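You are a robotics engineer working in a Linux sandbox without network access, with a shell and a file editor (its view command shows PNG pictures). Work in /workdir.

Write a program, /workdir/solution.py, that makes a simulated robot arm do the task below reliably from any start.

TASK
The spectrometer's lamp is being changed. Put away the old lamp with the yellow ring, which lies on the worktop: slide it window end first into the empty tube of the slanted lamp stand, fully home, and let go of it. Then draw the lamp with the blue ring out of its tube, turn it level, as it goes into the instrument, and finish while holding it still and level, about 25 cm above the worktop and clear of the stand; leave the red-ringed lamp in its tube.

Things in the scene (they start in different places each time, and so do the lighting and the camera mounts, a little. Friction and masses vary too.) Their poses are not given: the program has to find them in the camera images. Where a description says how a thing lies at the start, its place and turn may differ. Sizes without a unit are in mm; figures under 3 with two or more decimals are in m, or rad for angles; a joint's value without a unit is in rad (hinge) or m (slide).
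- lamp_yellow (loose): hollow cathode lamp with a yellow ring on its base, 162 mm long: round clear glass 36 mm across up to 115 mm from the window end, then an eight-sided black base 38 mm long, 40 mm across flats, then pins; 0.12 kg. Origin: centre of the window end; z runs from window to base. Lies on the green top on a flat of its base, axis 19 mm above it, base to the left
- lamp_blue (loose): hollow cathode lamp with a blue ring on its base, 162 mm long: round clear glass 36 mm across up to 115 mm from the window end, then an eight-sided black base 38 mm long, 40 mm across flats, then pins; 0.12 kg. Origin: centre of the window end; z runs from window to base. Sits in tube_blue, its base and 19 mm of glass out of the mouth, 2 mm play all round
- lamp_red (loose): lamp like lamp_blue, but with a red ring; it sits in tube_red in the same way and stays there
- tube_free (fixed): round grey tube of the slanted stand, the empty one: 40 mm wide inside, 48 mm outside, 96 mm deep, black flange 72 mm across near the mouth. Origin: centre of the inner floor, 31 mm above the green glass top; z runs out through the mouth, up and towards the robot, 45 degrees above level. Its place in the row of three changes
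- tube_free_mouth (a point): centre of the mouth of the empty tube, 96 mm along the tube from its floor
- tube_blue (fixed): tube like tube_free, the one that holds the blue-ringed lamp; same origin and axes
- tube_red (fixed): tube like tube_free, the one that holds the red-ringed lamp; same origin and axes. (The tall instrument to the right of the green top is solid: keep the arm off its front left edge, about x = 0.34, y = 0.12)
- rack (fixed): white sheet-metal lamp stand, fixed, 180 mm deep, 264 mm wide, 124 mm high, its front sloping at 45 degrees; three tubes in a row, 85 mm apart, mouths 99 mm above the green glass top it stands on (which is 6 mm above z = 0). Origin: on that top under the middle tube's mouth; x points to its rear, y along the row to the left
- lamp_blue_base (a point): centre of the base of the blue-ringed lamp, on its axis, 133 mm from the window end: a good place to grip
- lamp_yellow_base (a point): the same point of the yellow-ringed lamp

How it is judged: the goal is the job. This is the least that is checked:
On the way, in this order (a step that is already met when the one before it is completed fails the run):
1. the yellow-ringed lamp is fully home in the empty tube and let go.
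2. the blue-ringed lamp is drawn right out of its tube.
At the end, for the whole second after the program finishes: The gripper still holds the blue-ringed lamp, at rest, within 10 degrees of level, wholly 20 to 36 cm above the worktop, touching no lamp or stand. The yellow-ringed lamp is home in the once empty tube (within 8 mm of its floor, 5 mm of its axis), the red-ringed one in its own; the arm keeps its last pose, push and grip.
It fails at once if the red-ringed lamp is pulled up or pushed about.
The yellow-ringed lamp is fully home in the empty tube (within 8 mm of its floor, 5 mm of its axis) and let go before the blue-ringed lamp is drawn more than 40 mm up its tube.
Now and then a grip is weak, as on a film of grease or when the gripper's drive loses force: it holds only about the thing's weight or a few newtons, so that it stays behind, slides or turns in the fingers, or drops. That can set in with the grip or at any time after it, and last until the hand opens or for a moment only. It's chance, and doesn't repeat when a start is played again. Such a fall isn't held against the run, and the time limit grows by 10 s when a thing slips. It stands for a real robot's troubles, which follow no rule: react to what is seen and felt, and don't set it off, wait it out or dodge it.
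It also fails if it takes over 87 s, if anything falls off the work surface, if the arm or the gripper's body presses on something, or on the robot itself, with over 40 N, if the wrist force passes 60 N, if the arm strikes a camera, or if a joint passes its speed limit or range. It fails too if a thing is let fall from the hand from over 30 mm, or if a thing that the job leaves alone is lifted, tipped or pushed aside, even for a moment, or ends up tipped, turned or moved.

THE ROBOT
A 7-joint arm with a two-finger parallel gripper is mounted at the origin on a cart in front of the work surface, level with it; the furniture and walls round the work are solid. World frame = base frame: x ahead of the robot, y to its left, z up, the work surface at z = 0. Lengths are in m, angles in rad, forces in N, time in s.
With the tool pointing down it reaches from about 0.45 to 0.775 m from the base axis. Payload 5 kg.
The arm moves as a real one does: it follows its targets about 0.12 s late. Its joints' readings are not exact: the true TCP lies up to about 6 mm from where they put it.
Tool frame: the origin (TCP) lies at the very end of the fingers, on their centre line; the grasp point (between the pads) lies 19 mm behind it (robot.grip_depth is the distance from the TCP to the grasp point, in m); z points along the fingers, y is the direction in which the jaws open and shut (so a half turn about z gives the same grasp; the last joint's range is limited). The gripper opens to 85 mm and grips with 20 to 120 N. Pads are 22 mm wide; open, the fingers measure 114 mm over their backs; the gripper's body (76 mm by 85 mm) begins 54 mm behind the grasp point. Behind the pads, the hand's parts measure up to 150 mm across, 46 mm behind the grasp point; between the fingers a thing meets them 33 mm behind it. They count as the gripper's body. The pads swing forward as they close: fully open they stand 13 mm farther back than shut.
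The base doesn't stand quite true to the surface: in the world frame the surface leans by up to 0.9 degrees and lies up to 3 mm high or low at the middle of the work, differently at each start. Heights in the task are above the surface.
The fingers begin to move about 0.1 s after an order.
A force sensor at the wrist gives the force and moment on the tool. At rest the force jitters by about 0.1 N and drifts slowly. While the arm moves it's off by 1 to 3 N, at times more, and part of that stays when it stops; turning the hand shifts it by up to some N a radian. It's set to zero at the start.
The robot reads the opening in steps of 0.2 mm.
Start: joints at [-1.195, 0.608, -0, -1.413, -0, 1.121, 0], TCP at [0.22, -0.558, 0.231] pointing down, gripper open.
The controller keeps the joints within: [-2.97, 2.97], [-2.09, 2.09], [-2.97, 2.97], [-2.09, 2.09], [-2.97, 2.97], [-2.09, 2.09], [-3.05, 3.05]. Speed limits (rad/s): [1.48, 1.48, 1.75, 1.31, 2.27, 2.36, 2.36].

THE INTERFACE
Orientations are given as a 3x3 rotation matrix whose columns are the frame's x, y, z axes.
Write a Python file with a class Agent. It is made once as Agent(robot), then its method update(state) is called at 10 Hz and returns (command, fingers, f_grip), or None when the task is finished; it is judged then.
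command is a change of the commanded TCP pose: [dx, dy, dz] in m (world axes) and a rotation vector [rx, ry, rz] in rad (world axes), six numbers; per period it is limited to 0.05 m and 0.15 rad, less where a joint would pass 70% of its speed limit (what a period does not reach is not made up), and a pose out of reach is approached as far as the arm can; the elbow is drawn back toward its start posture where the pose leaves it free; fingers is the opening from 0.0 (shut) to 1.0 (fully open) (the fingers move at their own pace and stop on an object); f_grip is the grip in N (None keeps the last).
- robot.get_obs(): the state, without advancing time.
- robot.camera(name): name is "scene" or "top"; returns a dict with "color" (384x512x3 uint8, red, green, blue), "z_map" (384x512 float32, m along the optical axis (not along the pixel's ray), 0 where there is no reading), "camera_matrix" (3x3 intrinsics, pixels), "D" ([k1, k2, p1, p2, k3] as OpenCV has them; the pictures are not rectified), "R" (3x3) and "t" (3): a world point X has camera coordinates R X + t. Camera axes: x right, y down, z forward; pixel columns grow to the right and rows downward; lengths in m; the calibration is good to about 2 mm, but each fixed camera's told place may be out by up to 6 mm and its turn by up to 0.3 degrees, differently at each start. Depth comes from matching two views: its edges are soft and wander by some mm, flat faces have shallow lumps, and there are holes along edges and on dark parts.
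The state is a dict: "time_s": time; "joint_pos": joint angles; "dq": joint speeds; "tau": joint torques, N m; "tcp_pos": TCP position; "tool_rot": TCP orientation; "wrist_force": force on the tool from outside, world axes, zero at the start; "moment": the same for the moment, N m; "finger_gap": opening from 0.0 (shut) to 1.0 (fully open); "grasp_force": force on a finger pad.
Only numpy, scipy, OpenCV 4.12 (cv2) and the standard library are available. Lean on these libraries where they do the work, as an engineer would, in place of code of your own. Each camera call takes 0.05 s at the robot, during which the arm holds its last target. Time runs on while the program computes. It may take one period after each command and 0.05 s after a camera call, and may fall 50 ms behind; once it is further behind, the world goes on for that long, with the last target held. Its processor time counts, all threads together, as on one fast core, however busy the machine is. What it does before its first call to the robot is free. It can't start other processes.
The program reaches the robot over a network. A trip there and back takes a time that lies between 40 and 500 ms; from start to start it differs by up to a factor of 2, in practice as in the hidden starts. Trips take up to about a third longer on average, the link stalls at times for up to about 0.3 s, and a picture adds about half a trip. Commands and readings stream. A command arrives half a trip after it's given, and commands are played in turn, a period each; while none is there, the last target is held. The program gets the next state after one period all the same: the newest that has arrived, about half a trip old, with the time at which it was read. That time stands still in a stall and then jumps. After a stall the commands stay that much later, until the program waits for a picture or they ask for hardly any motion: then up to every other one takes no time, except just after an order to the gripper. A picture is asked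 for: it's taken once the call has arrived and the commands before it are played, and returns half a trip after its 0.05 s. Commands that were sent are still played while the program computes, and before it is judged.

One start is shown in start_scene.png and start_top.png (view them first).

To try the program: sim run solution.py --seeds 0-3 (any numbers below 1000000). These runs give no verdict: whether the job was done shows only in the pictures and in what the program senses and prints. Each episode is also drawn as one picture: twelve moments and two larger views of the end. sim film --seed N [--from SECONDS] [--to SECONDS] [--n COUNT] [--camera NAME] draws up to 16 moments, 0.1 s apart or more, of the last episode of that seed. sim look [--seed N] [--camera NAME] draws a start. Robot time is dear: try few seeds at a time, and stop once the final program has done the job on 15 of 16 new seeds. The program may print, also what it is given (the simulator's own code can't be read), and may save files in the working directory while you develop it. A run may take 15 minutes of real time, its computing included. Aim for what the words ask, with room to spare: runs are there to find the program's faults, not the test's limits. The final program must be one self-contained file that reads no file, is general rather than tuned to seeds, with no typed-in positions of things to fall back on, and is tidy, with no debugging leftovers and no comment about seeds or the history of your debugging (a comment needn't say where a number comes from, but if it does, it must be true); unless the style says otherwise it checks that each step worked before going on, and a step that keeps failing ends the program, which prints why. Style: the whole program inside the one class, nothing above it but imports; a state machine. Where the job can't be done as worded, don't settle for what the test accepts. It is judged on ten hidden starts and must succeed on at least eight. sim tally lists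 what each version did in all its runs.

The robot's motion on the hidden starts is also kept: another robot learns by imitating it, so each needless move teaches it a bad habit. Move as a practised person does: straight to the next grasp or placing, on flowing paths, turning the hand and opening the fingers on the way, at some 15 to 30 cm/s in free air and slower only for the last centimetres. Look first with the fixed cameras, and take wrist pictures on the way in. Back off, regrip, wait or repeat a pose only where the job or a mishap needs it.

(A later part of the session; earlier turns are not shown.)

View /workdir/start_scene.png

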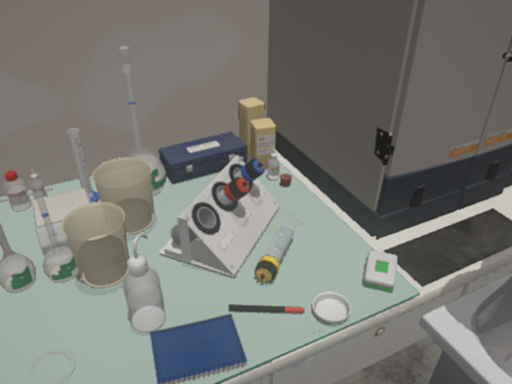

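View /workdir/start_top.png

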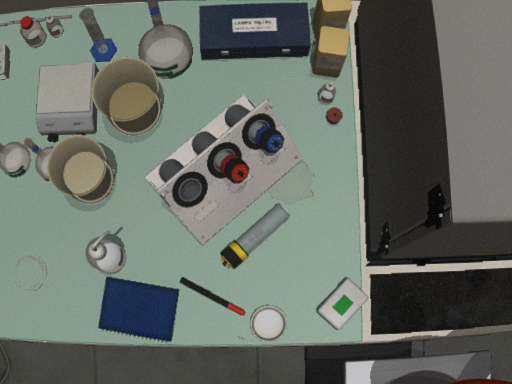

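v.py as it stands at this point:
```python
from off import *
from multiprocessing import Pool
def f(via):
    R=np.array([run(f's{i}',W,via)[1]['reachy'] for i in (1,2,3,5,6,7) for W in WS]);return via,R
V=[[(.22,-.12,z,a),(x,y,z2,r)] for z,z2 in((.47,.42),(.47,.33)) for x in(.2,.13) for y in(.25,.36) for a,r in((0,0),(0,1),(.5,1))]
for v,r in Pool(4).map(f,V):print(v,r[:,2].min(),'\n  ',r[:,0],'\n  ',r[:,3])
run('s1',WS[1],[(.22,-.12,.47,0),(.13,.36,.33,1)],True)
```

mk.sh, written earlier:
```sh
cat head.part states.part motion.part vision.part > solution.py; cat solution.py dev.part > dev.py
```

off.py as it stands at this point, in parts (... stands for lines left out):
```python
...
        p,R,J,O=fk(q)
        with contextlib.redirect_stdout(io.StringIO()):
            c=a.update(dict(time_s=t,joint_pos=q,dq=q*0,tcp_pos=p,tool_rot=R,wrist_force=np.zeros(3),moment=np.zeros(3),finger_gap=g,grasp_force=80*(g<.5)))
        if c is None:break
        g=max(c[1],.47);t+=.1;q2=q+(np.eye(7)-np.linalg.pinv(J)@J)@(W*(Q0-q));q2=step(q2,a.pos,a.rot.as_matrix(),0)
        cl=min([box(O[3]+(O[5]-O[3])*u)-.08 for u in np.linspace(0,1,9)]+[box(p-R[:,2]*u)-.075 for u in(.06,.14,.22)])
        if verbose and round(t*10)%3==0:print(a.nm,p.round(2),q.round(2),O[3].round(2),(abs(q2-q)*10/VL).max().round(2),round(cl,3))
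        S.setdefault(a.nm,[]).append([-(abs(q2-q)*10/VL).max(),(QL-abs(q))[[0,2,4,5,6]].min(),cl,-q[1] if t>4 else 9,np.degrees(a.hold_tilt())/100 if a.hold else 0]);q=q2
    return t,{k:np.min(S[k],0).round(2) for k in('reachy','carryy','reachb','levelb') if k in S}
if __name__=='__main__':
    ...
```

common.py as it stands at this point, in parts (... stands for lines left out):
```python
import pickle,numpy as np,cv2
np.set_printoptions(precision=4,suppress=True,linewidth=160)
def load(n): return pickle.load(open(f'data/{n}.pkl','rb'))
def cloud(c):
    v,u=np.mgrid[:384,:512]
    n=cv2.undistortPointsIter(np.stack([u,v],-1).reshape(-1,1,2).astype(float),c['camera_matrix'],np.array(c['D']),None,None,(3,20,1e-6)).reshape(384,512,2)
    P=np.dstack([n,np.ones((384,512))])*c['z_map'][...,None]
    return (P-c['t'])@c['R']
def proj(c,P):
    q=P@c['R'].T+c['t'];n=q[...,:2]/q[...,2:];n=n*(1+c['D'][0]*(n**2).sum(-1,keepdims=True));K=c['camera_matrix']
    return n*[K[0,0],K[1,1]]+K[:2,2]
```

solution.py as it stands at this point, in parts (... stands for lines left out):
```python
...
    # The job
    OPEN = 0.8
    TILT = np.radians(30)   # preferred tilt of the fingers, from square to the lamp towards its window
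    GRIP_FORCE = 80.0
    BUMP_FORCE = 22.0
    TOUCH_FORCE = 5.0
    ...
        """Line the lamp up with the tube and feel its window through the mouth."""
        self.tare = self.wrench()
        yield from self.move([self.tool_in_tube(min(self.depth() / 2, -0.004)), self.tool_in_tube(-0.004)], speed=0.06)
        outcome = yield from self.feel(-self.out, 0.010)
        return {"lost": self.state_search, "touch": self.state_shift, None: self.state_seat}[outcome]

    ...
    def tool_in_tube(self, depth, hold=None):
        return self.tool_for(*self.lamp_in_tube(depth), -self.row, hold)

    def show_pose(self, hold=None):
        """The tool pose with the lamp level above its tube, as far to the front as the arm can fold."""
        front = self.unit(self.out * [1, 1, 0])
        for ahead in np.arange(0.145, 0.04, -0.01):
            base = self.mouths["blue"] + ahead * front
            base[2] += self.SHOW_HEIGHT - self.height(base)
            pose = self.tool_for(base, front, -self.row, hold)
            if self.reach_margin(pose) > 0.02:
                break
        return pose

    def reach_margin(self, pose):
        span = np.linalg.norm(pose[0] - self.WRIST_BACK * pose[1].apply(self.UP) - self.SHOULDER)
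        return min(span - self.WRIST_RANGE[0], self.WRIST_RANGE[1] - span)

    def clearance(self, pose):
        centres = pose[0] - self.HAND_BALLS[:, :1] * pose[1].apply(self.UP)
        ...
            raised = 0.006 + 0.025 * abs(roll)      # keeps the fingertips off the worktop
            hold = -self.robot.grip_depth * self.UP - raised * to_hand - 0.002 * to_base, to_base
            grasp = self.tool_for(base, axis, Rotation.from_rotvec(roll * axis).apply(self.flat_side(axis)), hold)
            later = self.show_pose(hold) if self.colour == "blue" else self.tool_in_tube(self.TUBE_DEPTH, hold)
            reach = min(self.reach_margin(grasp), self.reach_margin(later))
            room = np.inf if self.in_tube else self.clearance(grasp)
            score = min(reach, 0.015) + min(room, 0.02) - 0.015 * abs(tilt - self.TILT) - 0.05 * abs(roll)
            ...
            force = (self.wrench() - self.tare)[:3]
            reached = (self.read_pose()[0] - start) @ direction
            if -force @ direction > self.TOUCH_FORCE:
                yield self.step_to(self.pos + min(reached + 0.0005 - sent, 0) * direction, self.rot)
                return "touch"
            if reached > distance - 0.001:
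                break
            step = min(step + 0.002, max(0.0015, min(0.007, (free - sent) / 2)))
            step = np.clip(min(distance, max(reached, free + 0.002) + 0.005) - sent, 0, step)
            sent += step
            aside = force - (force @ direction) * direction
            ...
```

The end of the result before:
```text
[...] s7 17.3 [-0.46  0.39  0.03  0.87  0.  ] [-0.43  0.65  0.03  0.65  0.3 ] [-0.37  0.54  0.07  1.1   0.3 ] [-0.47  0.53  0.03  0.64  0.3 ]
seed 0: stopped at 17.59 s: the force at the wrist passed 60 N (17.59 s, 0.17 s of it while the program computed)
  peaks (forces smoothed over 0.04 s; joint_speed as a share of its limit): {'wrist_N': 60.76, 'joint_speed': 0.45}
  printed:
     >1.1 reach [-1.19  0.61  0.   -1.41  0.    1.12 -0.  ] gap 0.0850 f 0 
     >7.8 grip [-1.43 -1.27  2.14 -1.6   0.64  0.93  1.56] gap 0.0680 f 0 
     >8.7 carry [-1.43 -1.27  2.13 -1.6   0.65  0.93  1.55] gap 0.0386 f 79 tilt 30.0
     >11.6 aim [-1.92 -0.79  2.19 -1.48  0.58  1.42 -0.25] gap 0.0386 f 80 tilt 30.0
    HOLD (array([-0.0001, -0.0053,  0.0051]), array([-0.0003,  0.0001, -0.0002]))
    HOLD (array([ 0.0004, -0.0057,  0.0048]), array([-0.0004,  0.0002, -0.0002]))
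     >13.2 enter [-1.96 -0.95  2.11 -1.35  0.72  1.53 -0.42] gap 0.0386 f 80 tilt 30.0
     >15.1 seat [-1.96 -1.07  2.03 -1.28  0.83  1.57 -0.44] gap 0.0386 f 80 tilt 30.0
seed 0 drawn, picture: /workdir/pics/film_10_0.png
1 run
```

View /workdir/pics/film_10_0.png

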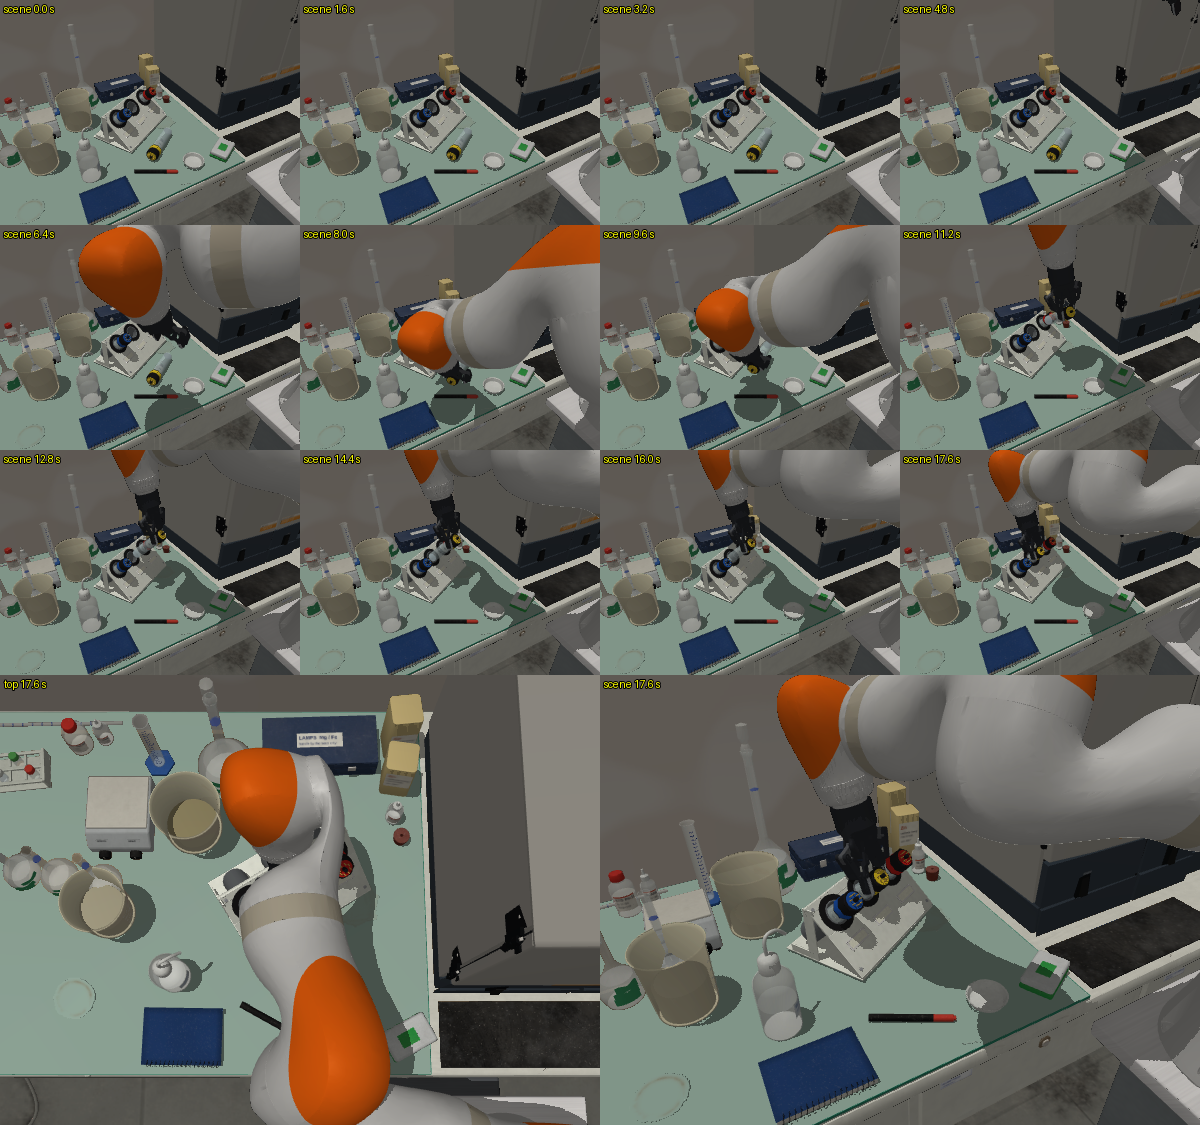

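```bash
cd /workdir; cat > ed.py <<'E'
def rep(f,*pairs):
    s=open(f).read()
    for a,b in zip(pairs[::2],pairs[1::2]):
        assert a in s,(f,a); s=s.replace(a,b)
    open(f,'w').write(s)
def fn(f,name,new):
    import re
    s=open(f).read();a=s.index('    def '+name+'(');m=re.compile(r'\n    (def |@|# ---)').search(s,a+5)
    open(f,'w').write(s[:a]+new+(s[m.start():] if m else '\n'))
E
python3 - <<'E'
from ed import *
fn('motion.part','show_pose','''    def show_pose(self, hold=None):
        """The tool pose with the lamp level in front of its tube, as near as the arm can fold,
        and moved along the row if the wrist would come close to the instrument."""
        front = self.unit(self.out * [1, 1, 0])
        for aside, ahead in itertools.product(np.arange(0, 0.2, 0.02), np.arange(0.14, 0.05, -0.02)):
            base = self.mouths["blue"] + ahead * front + aside * self.row
            base[2] += self.SHOW_HEIGHT - self.height(base)
            pose = self.tool_for(base, front, -self.row, hold)
            if self.reach_margin(pose) > 0.02 and self.wrist(pose)[1] > self.INSTRUMENT_EDGE[1] + 0.14:
                break
        return pose

    def wrist(self, pose):
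        return pose[0] - self.WRIST_BACK * pose[1].apply(self.UP)
''')
rep('motion.part','pose[0] - self.WRIST_BACK * pose[1].apply(self.UP) - self.SHOULDER','self.wrist(pose) - self.SHOULDER',
'''            later = self.show_pose(hold) if self.colour == "blue" else self.tool_in_tube(self.TUBE_DEPTH, hold)
''','''            later = self.tool_in_tube(self.TUBE_DEPTH, hold)
''','show_pose(self, hold=None)','show_pose(self)','self.tool_for(base, front, -self.row, hold)','self.tool_for(base, front, -self.row)',
'max(reached, free + 0.002) + 0.005','max(reached, free) + 0.002','reached + 0.0005 - sent','reached + 0.0002 - sent')
rep('head.part','GRIP_FORCE = 80.0','GRIP_FORCE = 30.0')
rep('states.part','self.feel(-self.out, 0.010)','self.feel(-self.out, 0.007, free=0.002)')
rep('dev.part',"s.rec={'log':[],'pics':[]};","s.rec=None;",
"c=r.camera(n);s.rec['pics'].append((n,","""c=r.camera(n)
                if s.rec is None:
                    f='r%d'%(int(abs(c['t'][0])*1e7)%100000);print(f);s.rec=open(f'data/{f}.pkl','wb')
                s.save('pics',(n,""",
"s.rec['log'].append((","s.save('log',(","""        if c is None:
            n='r%d'%(int(abs(s.rec['pics'][0][2]['t'][0])*1e7)%100000);print(n)
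            _pk.dump(s.rec,open(f'data/{n}.pkl','wb'))
        return c
""","""        return c
    def save(s,k,v): _pk.dump((k,v),s.rec);s.rec.flush()
""")
rep('common.py',"def load(n): return pickle.load(open(f'data/{n}.pkl','rb'))","""def load(n):
    f=open(f'data/{n}.pkl','rb')
    if n[0]!='r':return pickle.load(f)
    d={'log':[],'pics':[]}
    while 1:
        try:k,v=pickle.load(f)
        except EOFError:return d
        d[k].append(v)""")
E
sh mk.sh; OMP_NUM_THREADS=1 python3 off.py s{0..7} | awk 'NR%2'; sim run dev.py --seeds 0-1
cat > lg.py <<'E'
from common import *
import sys
d=load(sys.argv[1]);A=d['pics'][-1][3];M=np.c_[A['out'],A['row'],A['slope']]
for nm,st,p in d['log']:
    if nm in sys.argv[2:]:print(nm,'%.2f'%st['time_s'],((p-A['middle'])@M*1000).round(1),((st['tcp_pos']-A['middle'])@M*1000).round(1),(st['wrist_force']@M).round(1),(st['moment']@M).round(2),'%.1f %.0f'%(st['finger_gap']*85,st['grasp_force']))
E
python3 lg.py r28399 grip enter seat release
```

```text
s0 17.1 [-0.52  0.39  0.03  0.67  0.  ] [-0.43  0.6   0.12  0.7   0.3 ] [-0.39  0.46  0.16  1.13  0.3 ] [-0.59  0.44  0.12  0.72  0.3 ]
s1 17.0 [-0.58  0.4   0.03  0.51  0.  ] [-0.5   0.21  0.05  0.71  0.1 ] [-0.56  0.04  0.09  1.22  0.1 ] [-0.48  0.51  0.06  0.65  0.3 ]
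s2 16.7 [-0.52  0.4   0.03  0.66  0.  ] [-0.48  0.67  0.11  0.58  0.3 ] [-0.36  0.56  0.1   1.07  0.3 ] [-0.42  0.57  0.07  0.64  0.3 ]
s3 17.5 [-0.52  0.4   0.03  0.63  0.  ] [-0.31  0.28  0.06  0.8   0.1 ] [-0.74  0.1   0.11  1.18  0.1 ] [-0.41  0.53  0.07  0.65  0.3 ]
s4 17.5 [-0.53  0.39  0.03  0.67  0.  ] [-0.41  0.53  0.17  0.75  0.3 ] [-0.42  0.39  0.09  1.19  0.3 ] [-0.53  0.43  0.06  0.74  0.3 ]
s5 16.7 [-0.52  0.4   0.03  0.62  0.  ] [-0.47  0.57  0.05  0.63  0.3 ] [-0.43  0.4   0.2   1.19  0.3 ] [-0.68  0.37  0.19  0.82  0.3 ]
s6 17.3 [-0.52  0.39  0.03  0.67  0.  ] [-0.42  0.65  0.09  0.62  0.3 ] [-0.35  0.55  0.07  1.06  0.3 ] [-0.44  0.56  0.04  0.63  0.3 ]
s7 17.1 [-0.52  0.39  0.03  0.67  0.  ] [-0.43  0.67  0.03  0.63  0.3 ] [-0.37  0.55  0.07  1.08  0.3 ] [-0.41  0.55  0.07  0.66  0.3 ]
seed 0: ran (25.37 s, 0.2 s of it while the program computed)
  peaks (forces smoothed over 0.04 s; joint_speed as a share of its limit): {'wrist_N': 30.45, 'joint_speed': 0.45}
  printed:
    r28399
     >1.1 reach [-1.19  0.61 -0.   -1.41  0.    1.12  0.  ] gap 0.0850 f 0 
     >7.8 grip [-1.43 -1.27  2.14 -1.6   0.64  0.93  1.56] gap 0.0680 f 0 
     >8.7 carry [-1.43 -1.27  2.13 -1.6   0.65  0.93  1.55] gap 0.0394 f 33 tilt 30.0
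     >11.6 aim [-1.92 -0.79  2.19 -1.48  0.58  1.42 -0.25] gap 0.0394 f 33 tilt 30.0
    HOLD (array([-0.0002, -0.0053,  0.0054]), array([-0.0003,  0.0004, -0.0001]))
    HOLD (array([ 0.    , -0.0054,  0.0053]), array([-0.0002, -0.0002, -0.0003]))
     >13.2 enter [-1.96 -0.95  2.11 -1.35  0.72  1.53 -0.42] gap 0.0394 f 33 tilt 30.0
     >15.3 seat [-1.96 -1.06  2.03 -1.29  0.84  1.57 -0.45] gap 0.0394 f 33 tilt 30.0
    SEAT touch 0.09535531567656623
     >18.1 release [-2.08 -1.26  2.03 -1.03  0.97  1.61 -0.38] gap 0.0394 f 33 tilt 30.0
    DRAWN 0.0
     >18.7 reach [-2.08 -1.27  2.03 -1.03  0.98  1.61 -0.39] gap 0.0526 f 0 tilt 30.0
     >21.5 grip [-1.98 -1.27  2.02 -0.99  1.    1.63 -0.26] gap 0.0680 f 0 tilt 30.0
     >22.1 level [-1.98 -1.27  2.02 -0.99  1.    1.64 -0.26] gap 0.0440 f 14 tilt 30.0
    Stopping: the blue lamp is stuck.
     >23.6 None [-1.89 -1.19  1.98 -1.13  0.97  1.64 -0.32] gap 0.0394 f 30 tilt 30.0
seed 1: ran (27.91 s, 0.18 s of it while the program computed)
  peaks (forces smoothed over 0.04 s; joint_speed as a share of its limit): {'wrist_N': 10.27, 'joint_speed': 0.62}
  printed:
    r23910
     >1.2 reach [-1.2   0.61  0.   -1.41 -0.    1.12 -0.  ] gap 0.0850 f 0 
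     >7.7 grip [-1.87 -0.86  2.47 -2.04  0.74  0.51  0.57] gap 0.0680 f 0 
     >8.5 carry [-1.87 -0.86  2.47 -2.04  0.74  0.51  0.57] gap 0.0397 f 32 tilt 10.0
     >11.1 aim [-1.89 -0.9   2.25 -1.34  0.51  1.74 -0.27] gap 0.0397 f 31 tilt 10.0
    HOLD (array([0.0074, 0.0045, 0.0002]), array([ 0.0006, -0.0006,  0.    ]))
    HOLD (array([0.0074, 0.0046, 0.0003]), array([ 0.0004, -0.0005, -0.0001]))
     >12.9 enter [-1.93 -1.09  2.18 -1.11  0.62  1.89 -0.4 ] gap 0.0397 f 31 tilt 10.0
     >14.9 seat [-1.92 -1.16  2.12 -1.08  0.7   1.9  -0.42] gap 0.0397 f 31 tilt 10.0
    SEAT touch 0.008166532939147472
     >15.8 release [-1.94 -1.19  2.11 -1.05  0.72  1.91 -0.42] gap 0.0397 f 31 tilt 10.0
    DRAWN 0.0
     >16.4 reach [-1.94 -1.2   2.1  -1.04  0.74  1.92 -0.42] gap 0.0480 f 0 tilt 10.0
    RESYNC [-0.0037 -0.0034  0.0046]
     >21.7 grip [-2.13 -1.26  2.   -1.09  0.91  1.56 -0.69] gap 0.0680 f 0 tilt 10.0
     >22.7 level [-2.13 -1.26  1.99 -1.09  0.92  1.57 -0.7 ] gap 0.0393 f 34 tilt 30.0
     >25.0 confirm [-1.68 -0.82  1.81 -1.76  1.02  1.13 -0.9 ] gap 0.0393 f 33 tilt 30.0
    HOLD (array([ 0.0017, -0.0019, -0.0043]), array([-0.0001,  0.0001,  0.    ]))
    Done: the yellow lamp is home and the blue lamp is held level.
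     >26.3 None [-1.5  -0.68  1.83 -1.96  1.25  0.78 -1.04] gap 0.0393 f 33 tilt 30.0
seed 0 drawn, picture: /workdir/pics/film_12_0.png
seed 1 drawn, picture: /workdir/pics/film_12_1.png
2 run
grip 7.83 [  44.5   95.5 -176.2] [  44.8   95.7 -176. ] [-1.   0.  -2.3] [-0.41  0.1   0.39] 68.0 0
grip 7.92 [  44.5   95.5 -176.2] [  44.5   95.6 -176.2] [-0.7  0.1 -2. ] [-0.42  0.1   0.4 ] 68.0 0
grip 8.02 [  44.5   95.5 -176.2] [  44.5   95.6 -176.2] [-0.6  0.  -2.1] [-0.42  0.1   0.39] 68.0 0
grip 8.12 [  44.5   95.5 -176.2] [  44.5   95.6 -176.2] [-0.7  0.1 -2.1] [-0.41  0.1   0.4 ] 68.0 0
grip 8.23 [  44.5   95.5 -176.2] [  44.5   95.5 -176.2] [-0.8  0.1 -1.9] [-0.41  0.1   0.39] 68.0 0
grip 8.32 [  44.5   95.5 -176.2] [  44.5   95.6 -176.2] [-0.7 -0.1 -2.2] [-0.42  0.1   0.4 ] 61.0 0
grip 8.40 [  44.5   95.5 -176.2] [  44.5   95.5 -176.2] [-0.8 -0.  -2.2] [-0.42  0.1   0.39] 50.1 0
grip 8.46 [  44.5   95.5 -176.2] [  44.4   95.5 -176.2] [-0.8  0.3 -1.4] [-0.37 -0.01  0.44] 41.2 0
grip 8.61 [  44.5   95.5 -176.2] [  44.5   95.5 -176.1] [3.1 0.3 1. ] [-0.14  0.15  0.04] 39.4 33
enter 13.23 [145.7   0.6 -10.4] [147.6   0.  -10.3] [ 5.1 -0.9 -5.6] [ 0.08 -0.05  0.03] 39.4 33
enter 13.25 [140.9   1.9 -11. ] [147.6   0.  -10.3] [ 5.3 -1.  -5.5] [ 0.07 -0.05  0.03] 39.4 33
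enter 13.35 [135.9   3.1 -11.5] [147.6   0.  -10.2] [ 5.2 -1.  -5.5] [ 0.07 -0.04  0.04] 39.4 33
enter 13.47 [130.8   3.9 -11.8] [147.6   0.  -10.2] [ 5.2 -1.  -5.7] [ 0.07 -0.06  0.04] 39.4 33
enter 13.62 [125.8   4.4 -12. ] [147.6   0.  -10.3] [ 5.5 -1.  -5.6] [ 0.08 -0.04  0.03] 39.4 33
enter 13.72 [123.8   4.4 -12. ] [146.5   0.4 -10.4] [ 5.8 -0.9 -5.7] [ 0.08 -0.02  0.03] 39.4 33
enter 13.82 [122.3   4.4 -12. ] [142.9   1.3 -10.7] [ 5.7 -1.  -5.8] [ 0.08 -0.04  0.03] 39.4 33
enter 13.93 [120.8   4.4 -12. ] [138.2   2.6 -11.2] [ 5.7 -1.1 -5.8] [ 0.07 -0.05  0.03] 39.4 33
enter 14.03 [119.8   4.4 -12. ] [133.2   3.5 -11.7] [ 5.4 -0.9 -5.9] [ 0.07 -0.04  0.04] 39.4 33
enter 14.15 [119.8   4.4 -12. ] [127.3   4.2 -12. ] [ 4.5 -0.4 -5.6] [ 0.07 -0.08  0.05] 39.4 33
enter 14.24 [119.8   4.4 -12. ] [124.7   4.4 -12.1] [ 5.  -0.9 -5.7] [ 0.07 -0.06  0.05] 39.4 33
enter 14.34 [119.8   4.4 -12. ] [122.8   4.4 -12.1] [ 5.3 -0.9 -5.7] [ 0.07 -0.05  0.02] 39.4 33
enter 14.43 [119.4   4.4 -12. ] [121.4   4.4 -12.1] [ 4.9 -1.1 -5.9] [ 0.07 -0.05  0.03] 39.4 33
enter 14.52 [118.4   4.4 -12. ] [120.4   4.5 -12.1] [ 5.1 -0.8 -5.6] [ 0.08 -0.06  0.04] 39.4 33
enter 14.64 [117.9   4.4 -12. ] [119.9   4.4 -12.1] [ 5.2 -1.1 -5.8] [ 0.07 -0.05  0.04] 39.4 33
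enter 14.74 [117.8   4.4 -12. ] [119.8   4.5 -12.1] [ 5.1 -1.  -5.8] [ 0.08 -0.05  0.04] 39.4 33
enter 14.84 [117.8   4.4 -12. ] [119.8   4.5 -12.1] [ 5.3 -1.1 -5.8] [ 0.08 -0.05  0.04] 39.4 33
enter 14.91 [117.6   4.4 -12. ] [119.6   4.4 -12.1] [ 5.3 -1.  -5.8] [ 0.07 -0.04  0.04] 39.4 33
enter 14.99 [117.1   4.4 -12. ] [119.1   4.5 -12.1] [ 5.3 -1.  -5.6] [ 0.07 -0.04  0.03] 39.4 33
enter 15.14 [116.8   4.4 -12. ] [118.1   4.4 -12.1] [ 5.2 -0.8 -5.8] [ 0.07 -0.06  0.04] 39.4 33
enter 15.25 [116.8   4.4 -12. ] [117.8   4.4 -12.1] [ 5.4 -0.9 -5.5] [ 0.07 -0.05  0.04] 39.4 33
seat 15.28 [114.8   4.4 -12. ] [117.8   4.4 -12.1] [ 5.2 -1.  -5.6] [ 0.08 -0.04  0.04] 39.4 33
seat 15.44 [110.8   4.4 -12. ] [117.6   4.5 -12.1] [ 5.5 -1.  -5.7] [ 0.08 -0.04  0.04] 39.4 33
seat 15.53 [104.8   4.4 -12. ] [117.3   4.4 -12.1] [ 5.3 -1.  -5.8] [ 0.08 -0.04  0.03] 39.4 33
seat 15.62 [ 97.8   4.4 -12. ] [117.    4.5 -12.1] [ 5.3 -1.2 -5.5] [ 0.08 -0.05  0.03] 39.4 33
seat 15.69 [ 90.8   4.4 -12. ] [116.8   4.5 -12.1] [ 5.3 -1.1 -5.8] [ 0.08 -0.05  0.04] 39.4 33
seat 15.82 [ 83.8   4.4 -12. ] [115.7   4.4 -12. ] [ 6.6 -1.9 -5.1] [ 0.24  0.01 -0.16] 39.4 33
seat 15.93 [ 76.8   4.4 -12. ] [112.4   4.2 -11.9] [ 6.1 -4.3 -4.3] [ 0.66 -0.19 -0.69] 39.4 32
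seat 16.03 [ 69.8   4.4 -12. ] [106.9   4.1 -11.9] [ 6.5 -5.1 -4.1] [ 0.75 -0.14 -0.8 ] 39.4 32
seat 16.13 [ 62.8   4.3 -12. ] [100.4   4.1 -11.9] [ 6.1 -4.7 -4.5] [ 0.71 -0.15 -0.75] 39.4 32
seat 16.21 [ 55.8   4.3 -12. ] [ 95.3   4.1 -11.9] [ 6.1 -4.8 -4.7] [ 0.68 -0.15 -0.72] 39.4 32
seat 16.30 [ 48.8   4.3 -12. ] [ 88.9   4.1 -11.9] [ 6.  -4.7 -4.7] [ 0.66 -0.15 -0.68] 39.4 32
seat 16.40 [ 41.8   4.3 -12. ] [ 81.9   4.1 -11.9] [ 6.5 -4.1 -4.9] [ 0.62 -0.14 -0.63] 39.4 32
seat 16.54 [ 34.8   4.3 -12. ] [ 72.    4.1 -11.9] [ 6.  -3.5 -4.8] [ 0.55 -0.14 -0.55] 39.4 32
seat 16.64 [ 31.3   4.3 -12. ] [ 65.    4.2 -11.9] [ 5.9 -3.2 -4.6] [ 0.5  -0.13 -0.49] 39.4 32
seat 16.69 [ 29.6   4.3 -12. ] [ 61.5   4.1 -11.9] [ 6.  -2.7 -5. ] [ 0.47 -0.13 -0.46] 39.4 32
seat 16.79 [ 28.1   4.3 -12. ] [ 54.5   4.1 -11.9] [ 5.6 -3.1 -5. ] [ 0.44 -0.13 -0.41] 39.4 32
seat 16.93 [ 26.6   4.3 -12. ] [ 45.1   4.1 -11.9] [ 5.4 -3.  -4.9] [ 0.39 -0.12 -0.34] 39.4 32
seat 17.02 [ 25.8   4.3 -12. ] [ 38.3   4.1 -12. ] [ 5.4 -2.4 -4.7] [ 0.34 -0.15 -0.3 ] 39.4 32
seat 17.13 [ 25.8   4.3 -12. ] [ 33.1   4.1 -12. ] [ 5.3 -2.3 -4.6] [ 0.32 -0.16 -0.28] 39.4 32
seat 17.22 [ 25.8   4.3 -12. ] [ 30.8   4.1 -12. ] [ 5.2 -2.4 -5.1] [ 0.32 -0.14 -0.27] 39.4 32
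seat 17.34 [ 25.8   4.3 -12. ] [ 28.5   4.1 -12. ] [ 5.5 -2.5 -5.1] [ 0.31 -0.12 -0.27] 39.4 32
seat 17.43 [ 25.3   4.3 -12. ] [ 27.3   4.1 -12. ] [ 5.4 -2.4 -5.3] [ 0.32 -0.12 -0.26] 39.4 32
seat 17.54 [ 24.1   4.3 -12. ] [ 26.1   4.2 -12. ] [ 5.4 -2.4 -5.1] [ 0.31 -0.11 -0.26] 39.4 32
seat 17.64 [ 23.9   4.3 -12. ] [ 25.9   4.2 -12. ] [ 5.4 -2.3 -5.3] [ 0.29 -0.12 -0.22] 39.4 32
seat 17.74 [ 23.8   4.3 -12. ] [ 25.8   4.2 -12. ] [ 5.6 -1.9 -5.5] [ 0.24 -0.11 -0.16] 39.4 32
seat 17.82 [ 23.8   4.3 -12. ] [ 25.8   4.2 -12. ] [ 5.7 -2.  -5.5] [ 0.24 -0.1  -0.16] 39.4 32
seat 17.89 [ 23.6   4.3 -12. ] [ 25.6   4.2 -12. ] [ 5.5 -1.8 -5.4] [ 0.25 -0.1  -0.17] 39.4 32
seat 18.03 [ 24.5   4.3 -12. ] [ 24.7   4.2 -12. ] [13.6 -2.1 -4.9] [ 0.26  1.24 -0.28] 39.4 33
release 18.14 [ 24.5   4.3 -12. ] [ 24.6   4.2 -12.1] [21.8 -2.  -4.4] [ 0.25  2.54 -0.32] 39.4 33
release 18.22 [ 24.5   4.3 -12. ] [ 24.5   4.3 -12.1] [23.8 -1.9 -4.4] [ 0.22  2.9  -0.31] 39.4 33
release 18.32 [ 24.5   4.3 -12. ] [ 24.5   4.3 -12.2] [24.9 -1.6 -4.5] [ 0.17  3.1  -0.22] 39.4 33
release 18.38 [ 24.5   4.3 -12. ] [ 24.5   4.3 -12.2] [26.2 -1.3 -4.4] [ 0.17  3.3  -0.25] 39.4 33
release 18.55 [ 24.5   4.3 -12. ] [ 24.6   4.3 -12.1] [14.6 -1.5 -4.8] [ 0.17  1.39 -0.18] 39.4 33
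release 18.57 [ 24.5   4.3 -12. ] [ 24.6   4.2 -12. ] [ 5.8 -1.1 -3.9] [ 0.08 -0.07  0.03] 40.7 0
grip 21.53 [ 29.6  84.8 -10.2] [ 30.   84.8 -10.3] [ 6.  -0.7 -4.6] [ 0.05 -0.03  0.04] 68.0 0
grip 21.61 [ 29.6  84.8 -10.2] [ 29.8  84.8 -10.2] [ 6.  -0.9 -4.7] [ 0.06 -0.03  0.04] 68.0 0
grip 21.73 [ 29.6  84.8 -10.2] [ 29.7  84.9 -10.2] [ 6.  -0.9 -4.7] [ 0.05 -0.02  0.04] 68.0 0
grip 21.83 [ 29.6  84.8 -10.2] [ 29.6  84.9 -10.2] [ 6.  -0.8 -4.6] [ 0.05 -0.02  0.05] 68.0 0
grip 21.93 [ 29.6  84.8 -10.2] [ 29.6  84.8 -10.2] [ 6.1 -0.9 -4.7] [ 0.06 -0.02  0.05] 68.0 0
grip 22.01 [ 29.6  84.8 -10.2] [ 29.7  84.9 -10.2] [ 6.  -0.9 -4.7] [ 0.06 -0.03  0.05] 64.6 0
grip 22.08 [ 29.6  84.8 -10.2] [ 29.6  84.9 -10.2] [ 6.1 -0.9 -4.6] [ 0.06 -0.01  0.04] 53.7 0
grip 22.15 [ 29.6  84.8 -10.2] [ 29.8  85.2 -10.2] [27.5 24.8  6.6] [-4.81  2.47  3.3 ] 44.0 14
```

View /workdir/pics/film_12_1.png

```bash
cd /workdir; python3 lg.py r28399 level; python3 lg.py r23910 seat release grip level | tail -n +9; python3 lg.py r23910 enter | tail -8; cat > v.py <<'E'
from common import *
ims=[]
for n in('r28399','r23910'):
    for k,nm,c,A in load(n)['pics'][3:]:
        u,v=proj(c,A['pos']).astype(int);v=max(v,40)
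        ims.append(cv2.resize(c['color'][v-40:v+80,u-70:u+50,::-1],None,fx=5,fy=5,interpolation=cv2.INTER_CUBIC))
        if nm=='aim' and n=='r28399':
            z=c['z_map'][v-40:v+80,u-70:u+50];ims.append(cv2.resize(cv2.applyColorMap(np.clip((z-.75)/.3*255,0,255).astype('u1'),cv2.COLORMAP_TURBO),None,fx=5,fy=5,interpolation=0))
cv2.imwrite('pics/z.png',np.vstack([np.hstack(ims[:3]),np.hstack(ims[3:6])]))
E
python3 v.py
```

View /workdir/pics/z.png

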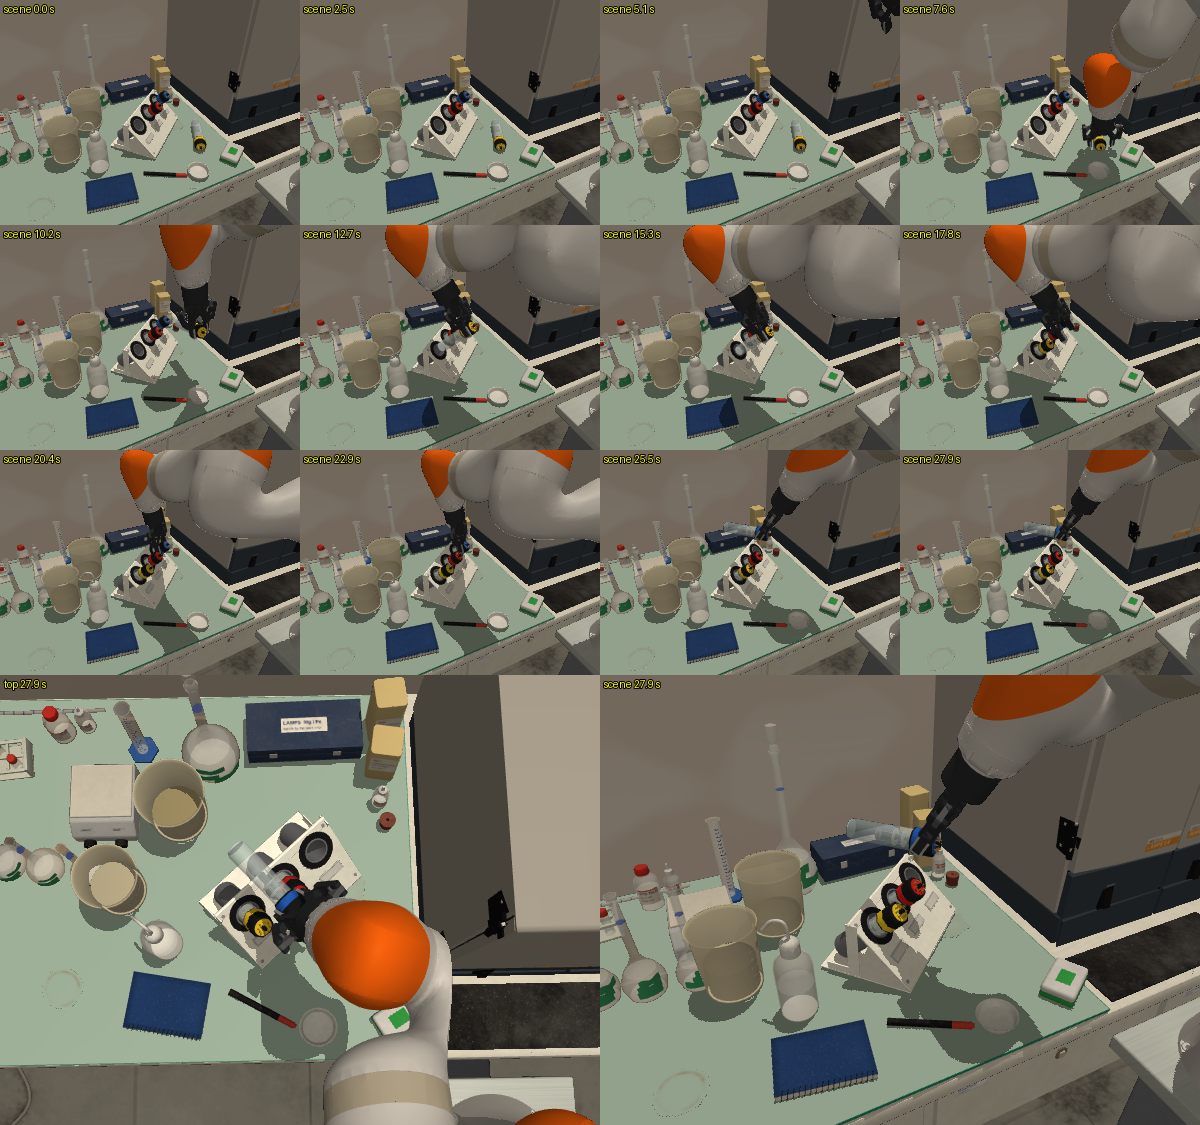

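```text
level 22.15 [ 32.8  84.8 -10.2] [ 29.8  85.2 -10.2] [27.5 24.8  6.6] [-4.81  2.47  3.3 ] 44.0 14
level 22.43 [ 37.7  84.8 -10.2] [ 30.6  86.7 -10.1] [25.7 19.3  3.8] [-3.55  2.43  3.05] 39.6 31
level 22.54 [ 43.5  84.8 -10.2] [ 30.6  86.7 -10. ] [25.7 19.1  3.6] [-3.56  2.42  3.04] 39.6 31
level 22.62 [ 53.7  84.8 -10.2] [ 30.5  86.7 -10. ] [25.7 19.2  3.6] [-3.56  2.43  3.03] 39.6 31
level 22.72 [ 68.4  84.8 -10.2] [ 30.6  86.7 -10.1] [25.8 19.2  3.6] [-3.55  2.42  3.04] 39.6 31
level 22.77 [ 84.   84.8 -10.2] [ 30.5  86.7 -10. ] [25.6 19.2  3.5] [-3.56  2.43  3.05] 39.6 31
level 22.93 [ 81.7  84.9 -10.2] [ 31.5  86.5 -10. ] [ 0.7 18.3  0.3] [-3.29 -1.6   2.82] 39.6 30
level 23.02 [ 75.2  85.1 -10.2] [ 34.7  86.3 -10. ] [ 1.5 16.8  0.1] [-3.04 -1.54  2.69] 39.6 30
level 23.12 [ 64.6  85.4 -10.1] [ 39.8  86.1 -10. ] [ 1.7 14.8 -0.2] [-2.69 -1.42  2.46] 39.6 30
level 23.23 [ 50.9  85.9 -10.1] [ 48.4  85.9 -10. ] [ 1.7 12.  -1.2] [-2.18 -1.24  2.13] 39.6 30
level 23.32 [ 40.3  86.2 -10. ] [ 59.4  85.7 -10. ] [ 2.7  8.4 -2.4] [-1.57 -0.94  1.66] 39.4 30
level 23.43 [ 33.8  86.4 -10. ] [75.  85.4 -9.9] [ 7.5  4.4 -3.3] [-0.86 -0.39  1.03] 39.4 30
level 23.53 [ 31.5  86.5 -10. ] [80.9 85.4 -9.9] [ 6.4  2.8 -4.1] [-0.57 -0.31  0.74] 39.4 30
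seat 14.95 [132.5  86.6 -17. ] [135.5  86.6 -17. ] [-5.7  4.2  0.8] [ 0.01 -0.78  0.1 ] 39.7 31
seat 15.03 [128.5  86.6 -17. ] [135.5  86.6 -17. ] [-5.6  4.3  0.8] [ 0.   -0.78  0.09] 39.7 31
seat 15.15 [122.5  86.6 -17. ] [135.3  86.6 -17. ] [-5.6  4.2  0.6] [ 0.   -0.78  0.09] 39.7 31
seat 15.28 [115.5  86.6 -17. ] [134.8  86.6 -17. ] [-5.4  4.2  0.5] [ 0.01 -0.68  0.09] 39.7 31
seat 15.38 [108.5  86.6 -17. ] [134.6  86.6 -17. ] [-4.7  4.1  0.8] [ 0.01 -0.58  0.1 ] 39.7 31
seat 15.48 [101.5  86.6 -17. ] [134.4  86.6 -17. ] [-3.1  4.   0.7] [ 0.03 -0.3   0.1 ] 39.7 31
seat 15.53 [ 94.5  86.6 -17. ] [134.   86.6 -17. ] [-7.3  2.9  1. ] [ 0.22 -0.95 -0.05] 39.7 31
seat 15.68 [129.4  86.6 -17. ] [129.6  86.3 -16.9] [-0.3 -2.9  2.3] [ 1.45 -0.03 -1.06] 39.7 31
release 15.78 [129.4  86.6 -17. ] [124.1  86.  -16.8] [-3.9 -4.5  2.6] [ 1.73 -0.77 -1.3 ] 39.7 31
release 15.88 [129.4  86.6 -17. ] [117.6  85.9 -16.8] [-3.6 -4.7  3.1] [ 1.76 -0.78 -1.31] 39.7 31
release 15.97 [129.4  86.6 -17. ] [111.3  85.9 -16.8] [-3.5 -5.1  3.2] [ 1.78 -0.78 -1.3 ] 39.7 31
release 16.07 [129.4  86.6 -17. ] [104.3  85.9 -16.8] [-3.7 -5.   2.6] [ 1.8  -0.78 -1.3 ] 39.7 31
release 16.15 [129.4  86.6 -17. ] [ 99.4  85.9 -16.8] [-8.7 -4.9  3.6] [ 1.78 -1.1  -1.28] 39.7 31
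release 16.27 [129.4  86.6 -17. ] [111.3  85.9 -16.8] [-4.7 -1.1  2.7] [ 1.13 -1.09 -0.83] 39.7 31
grip 21.71 [ 29.6 -85.2 -10.2] [ 29.2 -85.2 -10.1] [-3.2  4.4  2.4] [ 0.01 -0.31  0.09] 68.0 0
grip 21.79 [ 29.6 -85.2 -10.2] [ 29.5 -85.2 -10.1] [-3.8  4.4  2.5] [ 0.02 -0.32  0.1 ] 68.0 0
grip 21.85 [ 29.6 -85.2 -10.2] [ 29.6 -85.1 -10.1] [-3.7  4.3  2.4] [ 0.02 -0.32  0.1 ] 68.0 0
grip 21.95 [ 29.6 -85.2 -10.2] [ 29.7 -85.2 -10.1] [-3.8  4.3  2.4] [ 0.02 -0.32  0.1 ] 68.0 0
grip 22.00 [ 29.6 -85.2 -10.2] [ 29.7 -85.2 -10.2] [-3.6  4.3  2.4] [ 0.02 -0.32  0.09] 68.0 0
grip 22.09 [ 29.6 -85.2 -10.2] [ 29.7 -85.2 -10.1] [-3.7  4.4  2.3] [ 0.01 -0.32  0.09] 68.0 0
grip 22.24 [ 29.6 -85.2 -10.2] [ 29.7 -85.2 -10.2] [-3.7  4.3  2.3] [ 0.02 -0.32  0.1 ] 63.4 0
grip 22.29 [ 29.6 -85.2 -10.2] [ 29.7 -85.2 -10.2] [-3.7  4.3  2.4] [ 0.02 -0.33  0.1 ] 56.3 0
grip 22.39 [ 29.6 -85.2 -10.2] [ 29.7 -85.2 -10.2] [-3.7  4.2  2.3] [ 0.02 -0.32  0.09] 41.2 0
grip 22.57 [ 29.6 -85.2 -10.2] [ 29.7 -85.2 -10.1] [-1.6  4.4  3.9] [ 0.03 -0.13  0.08] 39.3 34
level 22.68 [ 32.7 -85.2 -10.2] [ 29.7 -85.2 -10.1] [-1.5  4.2  4. ] [ 0.04 -0.14  0.08] 39.3 34
level 22.78 [ 37.5 -85.2 -10.2] [ 29.7 -85.2 -10.1] [-1.4  4.3  3.9] [ 0.03 -0.14  0.08] 39.3 34
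level 22.89 [ 43.  -85.2 -10.2] [ 29.7 -85.2 -10.1] [-1.7  4.4  4.1] [ 0.03 -0.14  0.08] 39.3 34
level 22.99 [ 52.6 -85.2 -10.2] [ 29.7 -85.2 -10.1] [-1.6  4.3  3.9] [ 0.03 -0.15  0.08] 39.3 34
level 23.10 [ 66.7 -85.2 -10.2] [ 30.1 -85.2 -10.2] [-5.7  4.4  3. ] [ 0.03 -0.72  0.1 ] 39.3 33
level 23.19 [ 82.1 -85.2 -10.2] [ 32.1 -85.2 -10.1] [-5.7  4.1  3.1] [ 0.02 -0.68  0.1 ] 39.3 33
level 23.31 [ 97.4 -85.2 -10.2] [ 36.6 -85.2 -10.1] [-5.1  4.1  3. ] [ 0.02 -0.67  0.1 ] 39.3 33
level 23.41 [112.8 -85.2 -10.2] [ 42.2 -85.2 -10.1] [-5.6  4.4  3. ] [ 0.02 -0.71  0.11] 39.3 33
level 23.46 [128.1 -85.2 -10.2] [ 46.2 -85.2 -10.1] [-5.7  4.4  3. ] [ 0.03 -0.7   0.09] 39.3 33
level 23.56 [143.4 -85.2 -10.2] [ 57.2 -85.3 -10.1] [-5.6  4.6  2.4] [ 0.03 -0.66  0.1 ] 39.3 33
level 23.63 [149.7 -83.6  -9.2] [ 67.5 -85.3 -10. ] [-5.   4.4  1.8] [ 0.02 -0.57  0.1 ] 39.3 33
level 23.77 [153.3 -75.9  -4.4] [ 85.6 -85.2 -10. ] [-5.4  4.   2.3] [ 0.01 -0.55  0.1 ] 39.3 33
level 23.87 [154.6 -64.2   2.9] [100.4 -85.2 -10. ] [-5.   4.6  1.9] [ 0.02 -0.52  0.1 ] 39.3 33
level 23.97 [154.4 -52.4  10.2] [115.6 -85.2 -10. ] [-5.1  4.5  2.9] [ 0.03 -0.49  0.1 ] 39.3 33
level 24.02 [153.5 -40.7  17.5] [124.6 -85.2 -10. ] [-5.3  4.4  1.6] [ 0.02 -0.38  0.11] 39.3 33
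level 24.12 [152.2 -28.9  24.8] [138.8 -85.1  -9.8] [-3.   3.8  1.3] [ 0.03 -0.26  0.09] 39.3 33
level 24.27 [150.6 -17.2  32.1] [149.8 -80.6  -7.1] [-4.5  2.7  1.9] [ 0.08 -0.3   0.06] 39.3 33
level 24.39 [148.8  -5.4  39.4] [153.2 -70.3  -0.7] [-3.7  3.6  0.9] [ 0.05 -0.18  0.08] 39.3 33
level 24.48 [146.8   6.3  46.7] [154.  -59.9   5.8] [-4.1  3.7  2.1] [ 0.03 -0.1   0.08] 39.3 33
level 24.58 [144.6  18.   53.9] [153.7 -48.3  12.9] [-2.7  6.2  1.6] [-0.04 -0.01  0.16] 39.3 33
level 24.65 [142.8  27.5  59.9] [153.7 -43.1  15.8] [-3.   6.   1.7] [-0.03  0.06  0.15] 39.3 33
level 24.81 [141.6  33.5  63.6] [152.1 -31.   23.7] [-3.8  3.6  2.1] [0.07 0.17 0.04] 39.3 33
level 24.88 [141.1  36.1  65.2] [150.9 -22.6  28.9] [-2.9  4.   1.7] [0.05 0.25 0.06] 39.3 33
enter 14.18 [135.7  86.6 -17. ] [137.7  86.6 -17. ] [-5.7  4.2  0.9] [ 0.   -0.79  0.1 ] 39.7 31
enter 14.28 [135.5  86.6 -17. ] [137.5  86.6 -17. ] [-5.7  4.3  0.9] [-0.   -0.78  0.09] 39.7 31
enter 14.38 [135.5  86.6 -17. ] [137.5  86.6 -17. ] [-5.7  4.3  0.8] [-0.   -0.78  0.09] 39.7 31
enter 14.47 [135.5  86.6 -17. ] [137.5  86.6 -17. ] [-5.7  4.3  0.7] [ 0.01 -0.79  0.09] 39.7 31
enter 14.57 [135.2  86.6 -17. ] [137.2  86.7 -17. ] [-5.5  4.4  0.6] [ 0.01 -0.78  0.09] 39.7 31
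enter 14.67 [134.5  86.6 -17. ] [136.3  86.6 -17. ] [-5.8  4.2  0.8] [ 0.01 -0.79  0.09] 39.7 31
enter 14.78 [134.5  86.6 -17. ] [135.8  86.6 -17. ] [-5.9  4.2  0.7] [-0.   -0.78  0.09] 39.7 31
enter 14.88 [134.5  86.6 -17. ] [135.6  86.6 -17. ] [-5.8  4.2  0.8] [ 0.01 -0.78  0.08] 39.7 31
```

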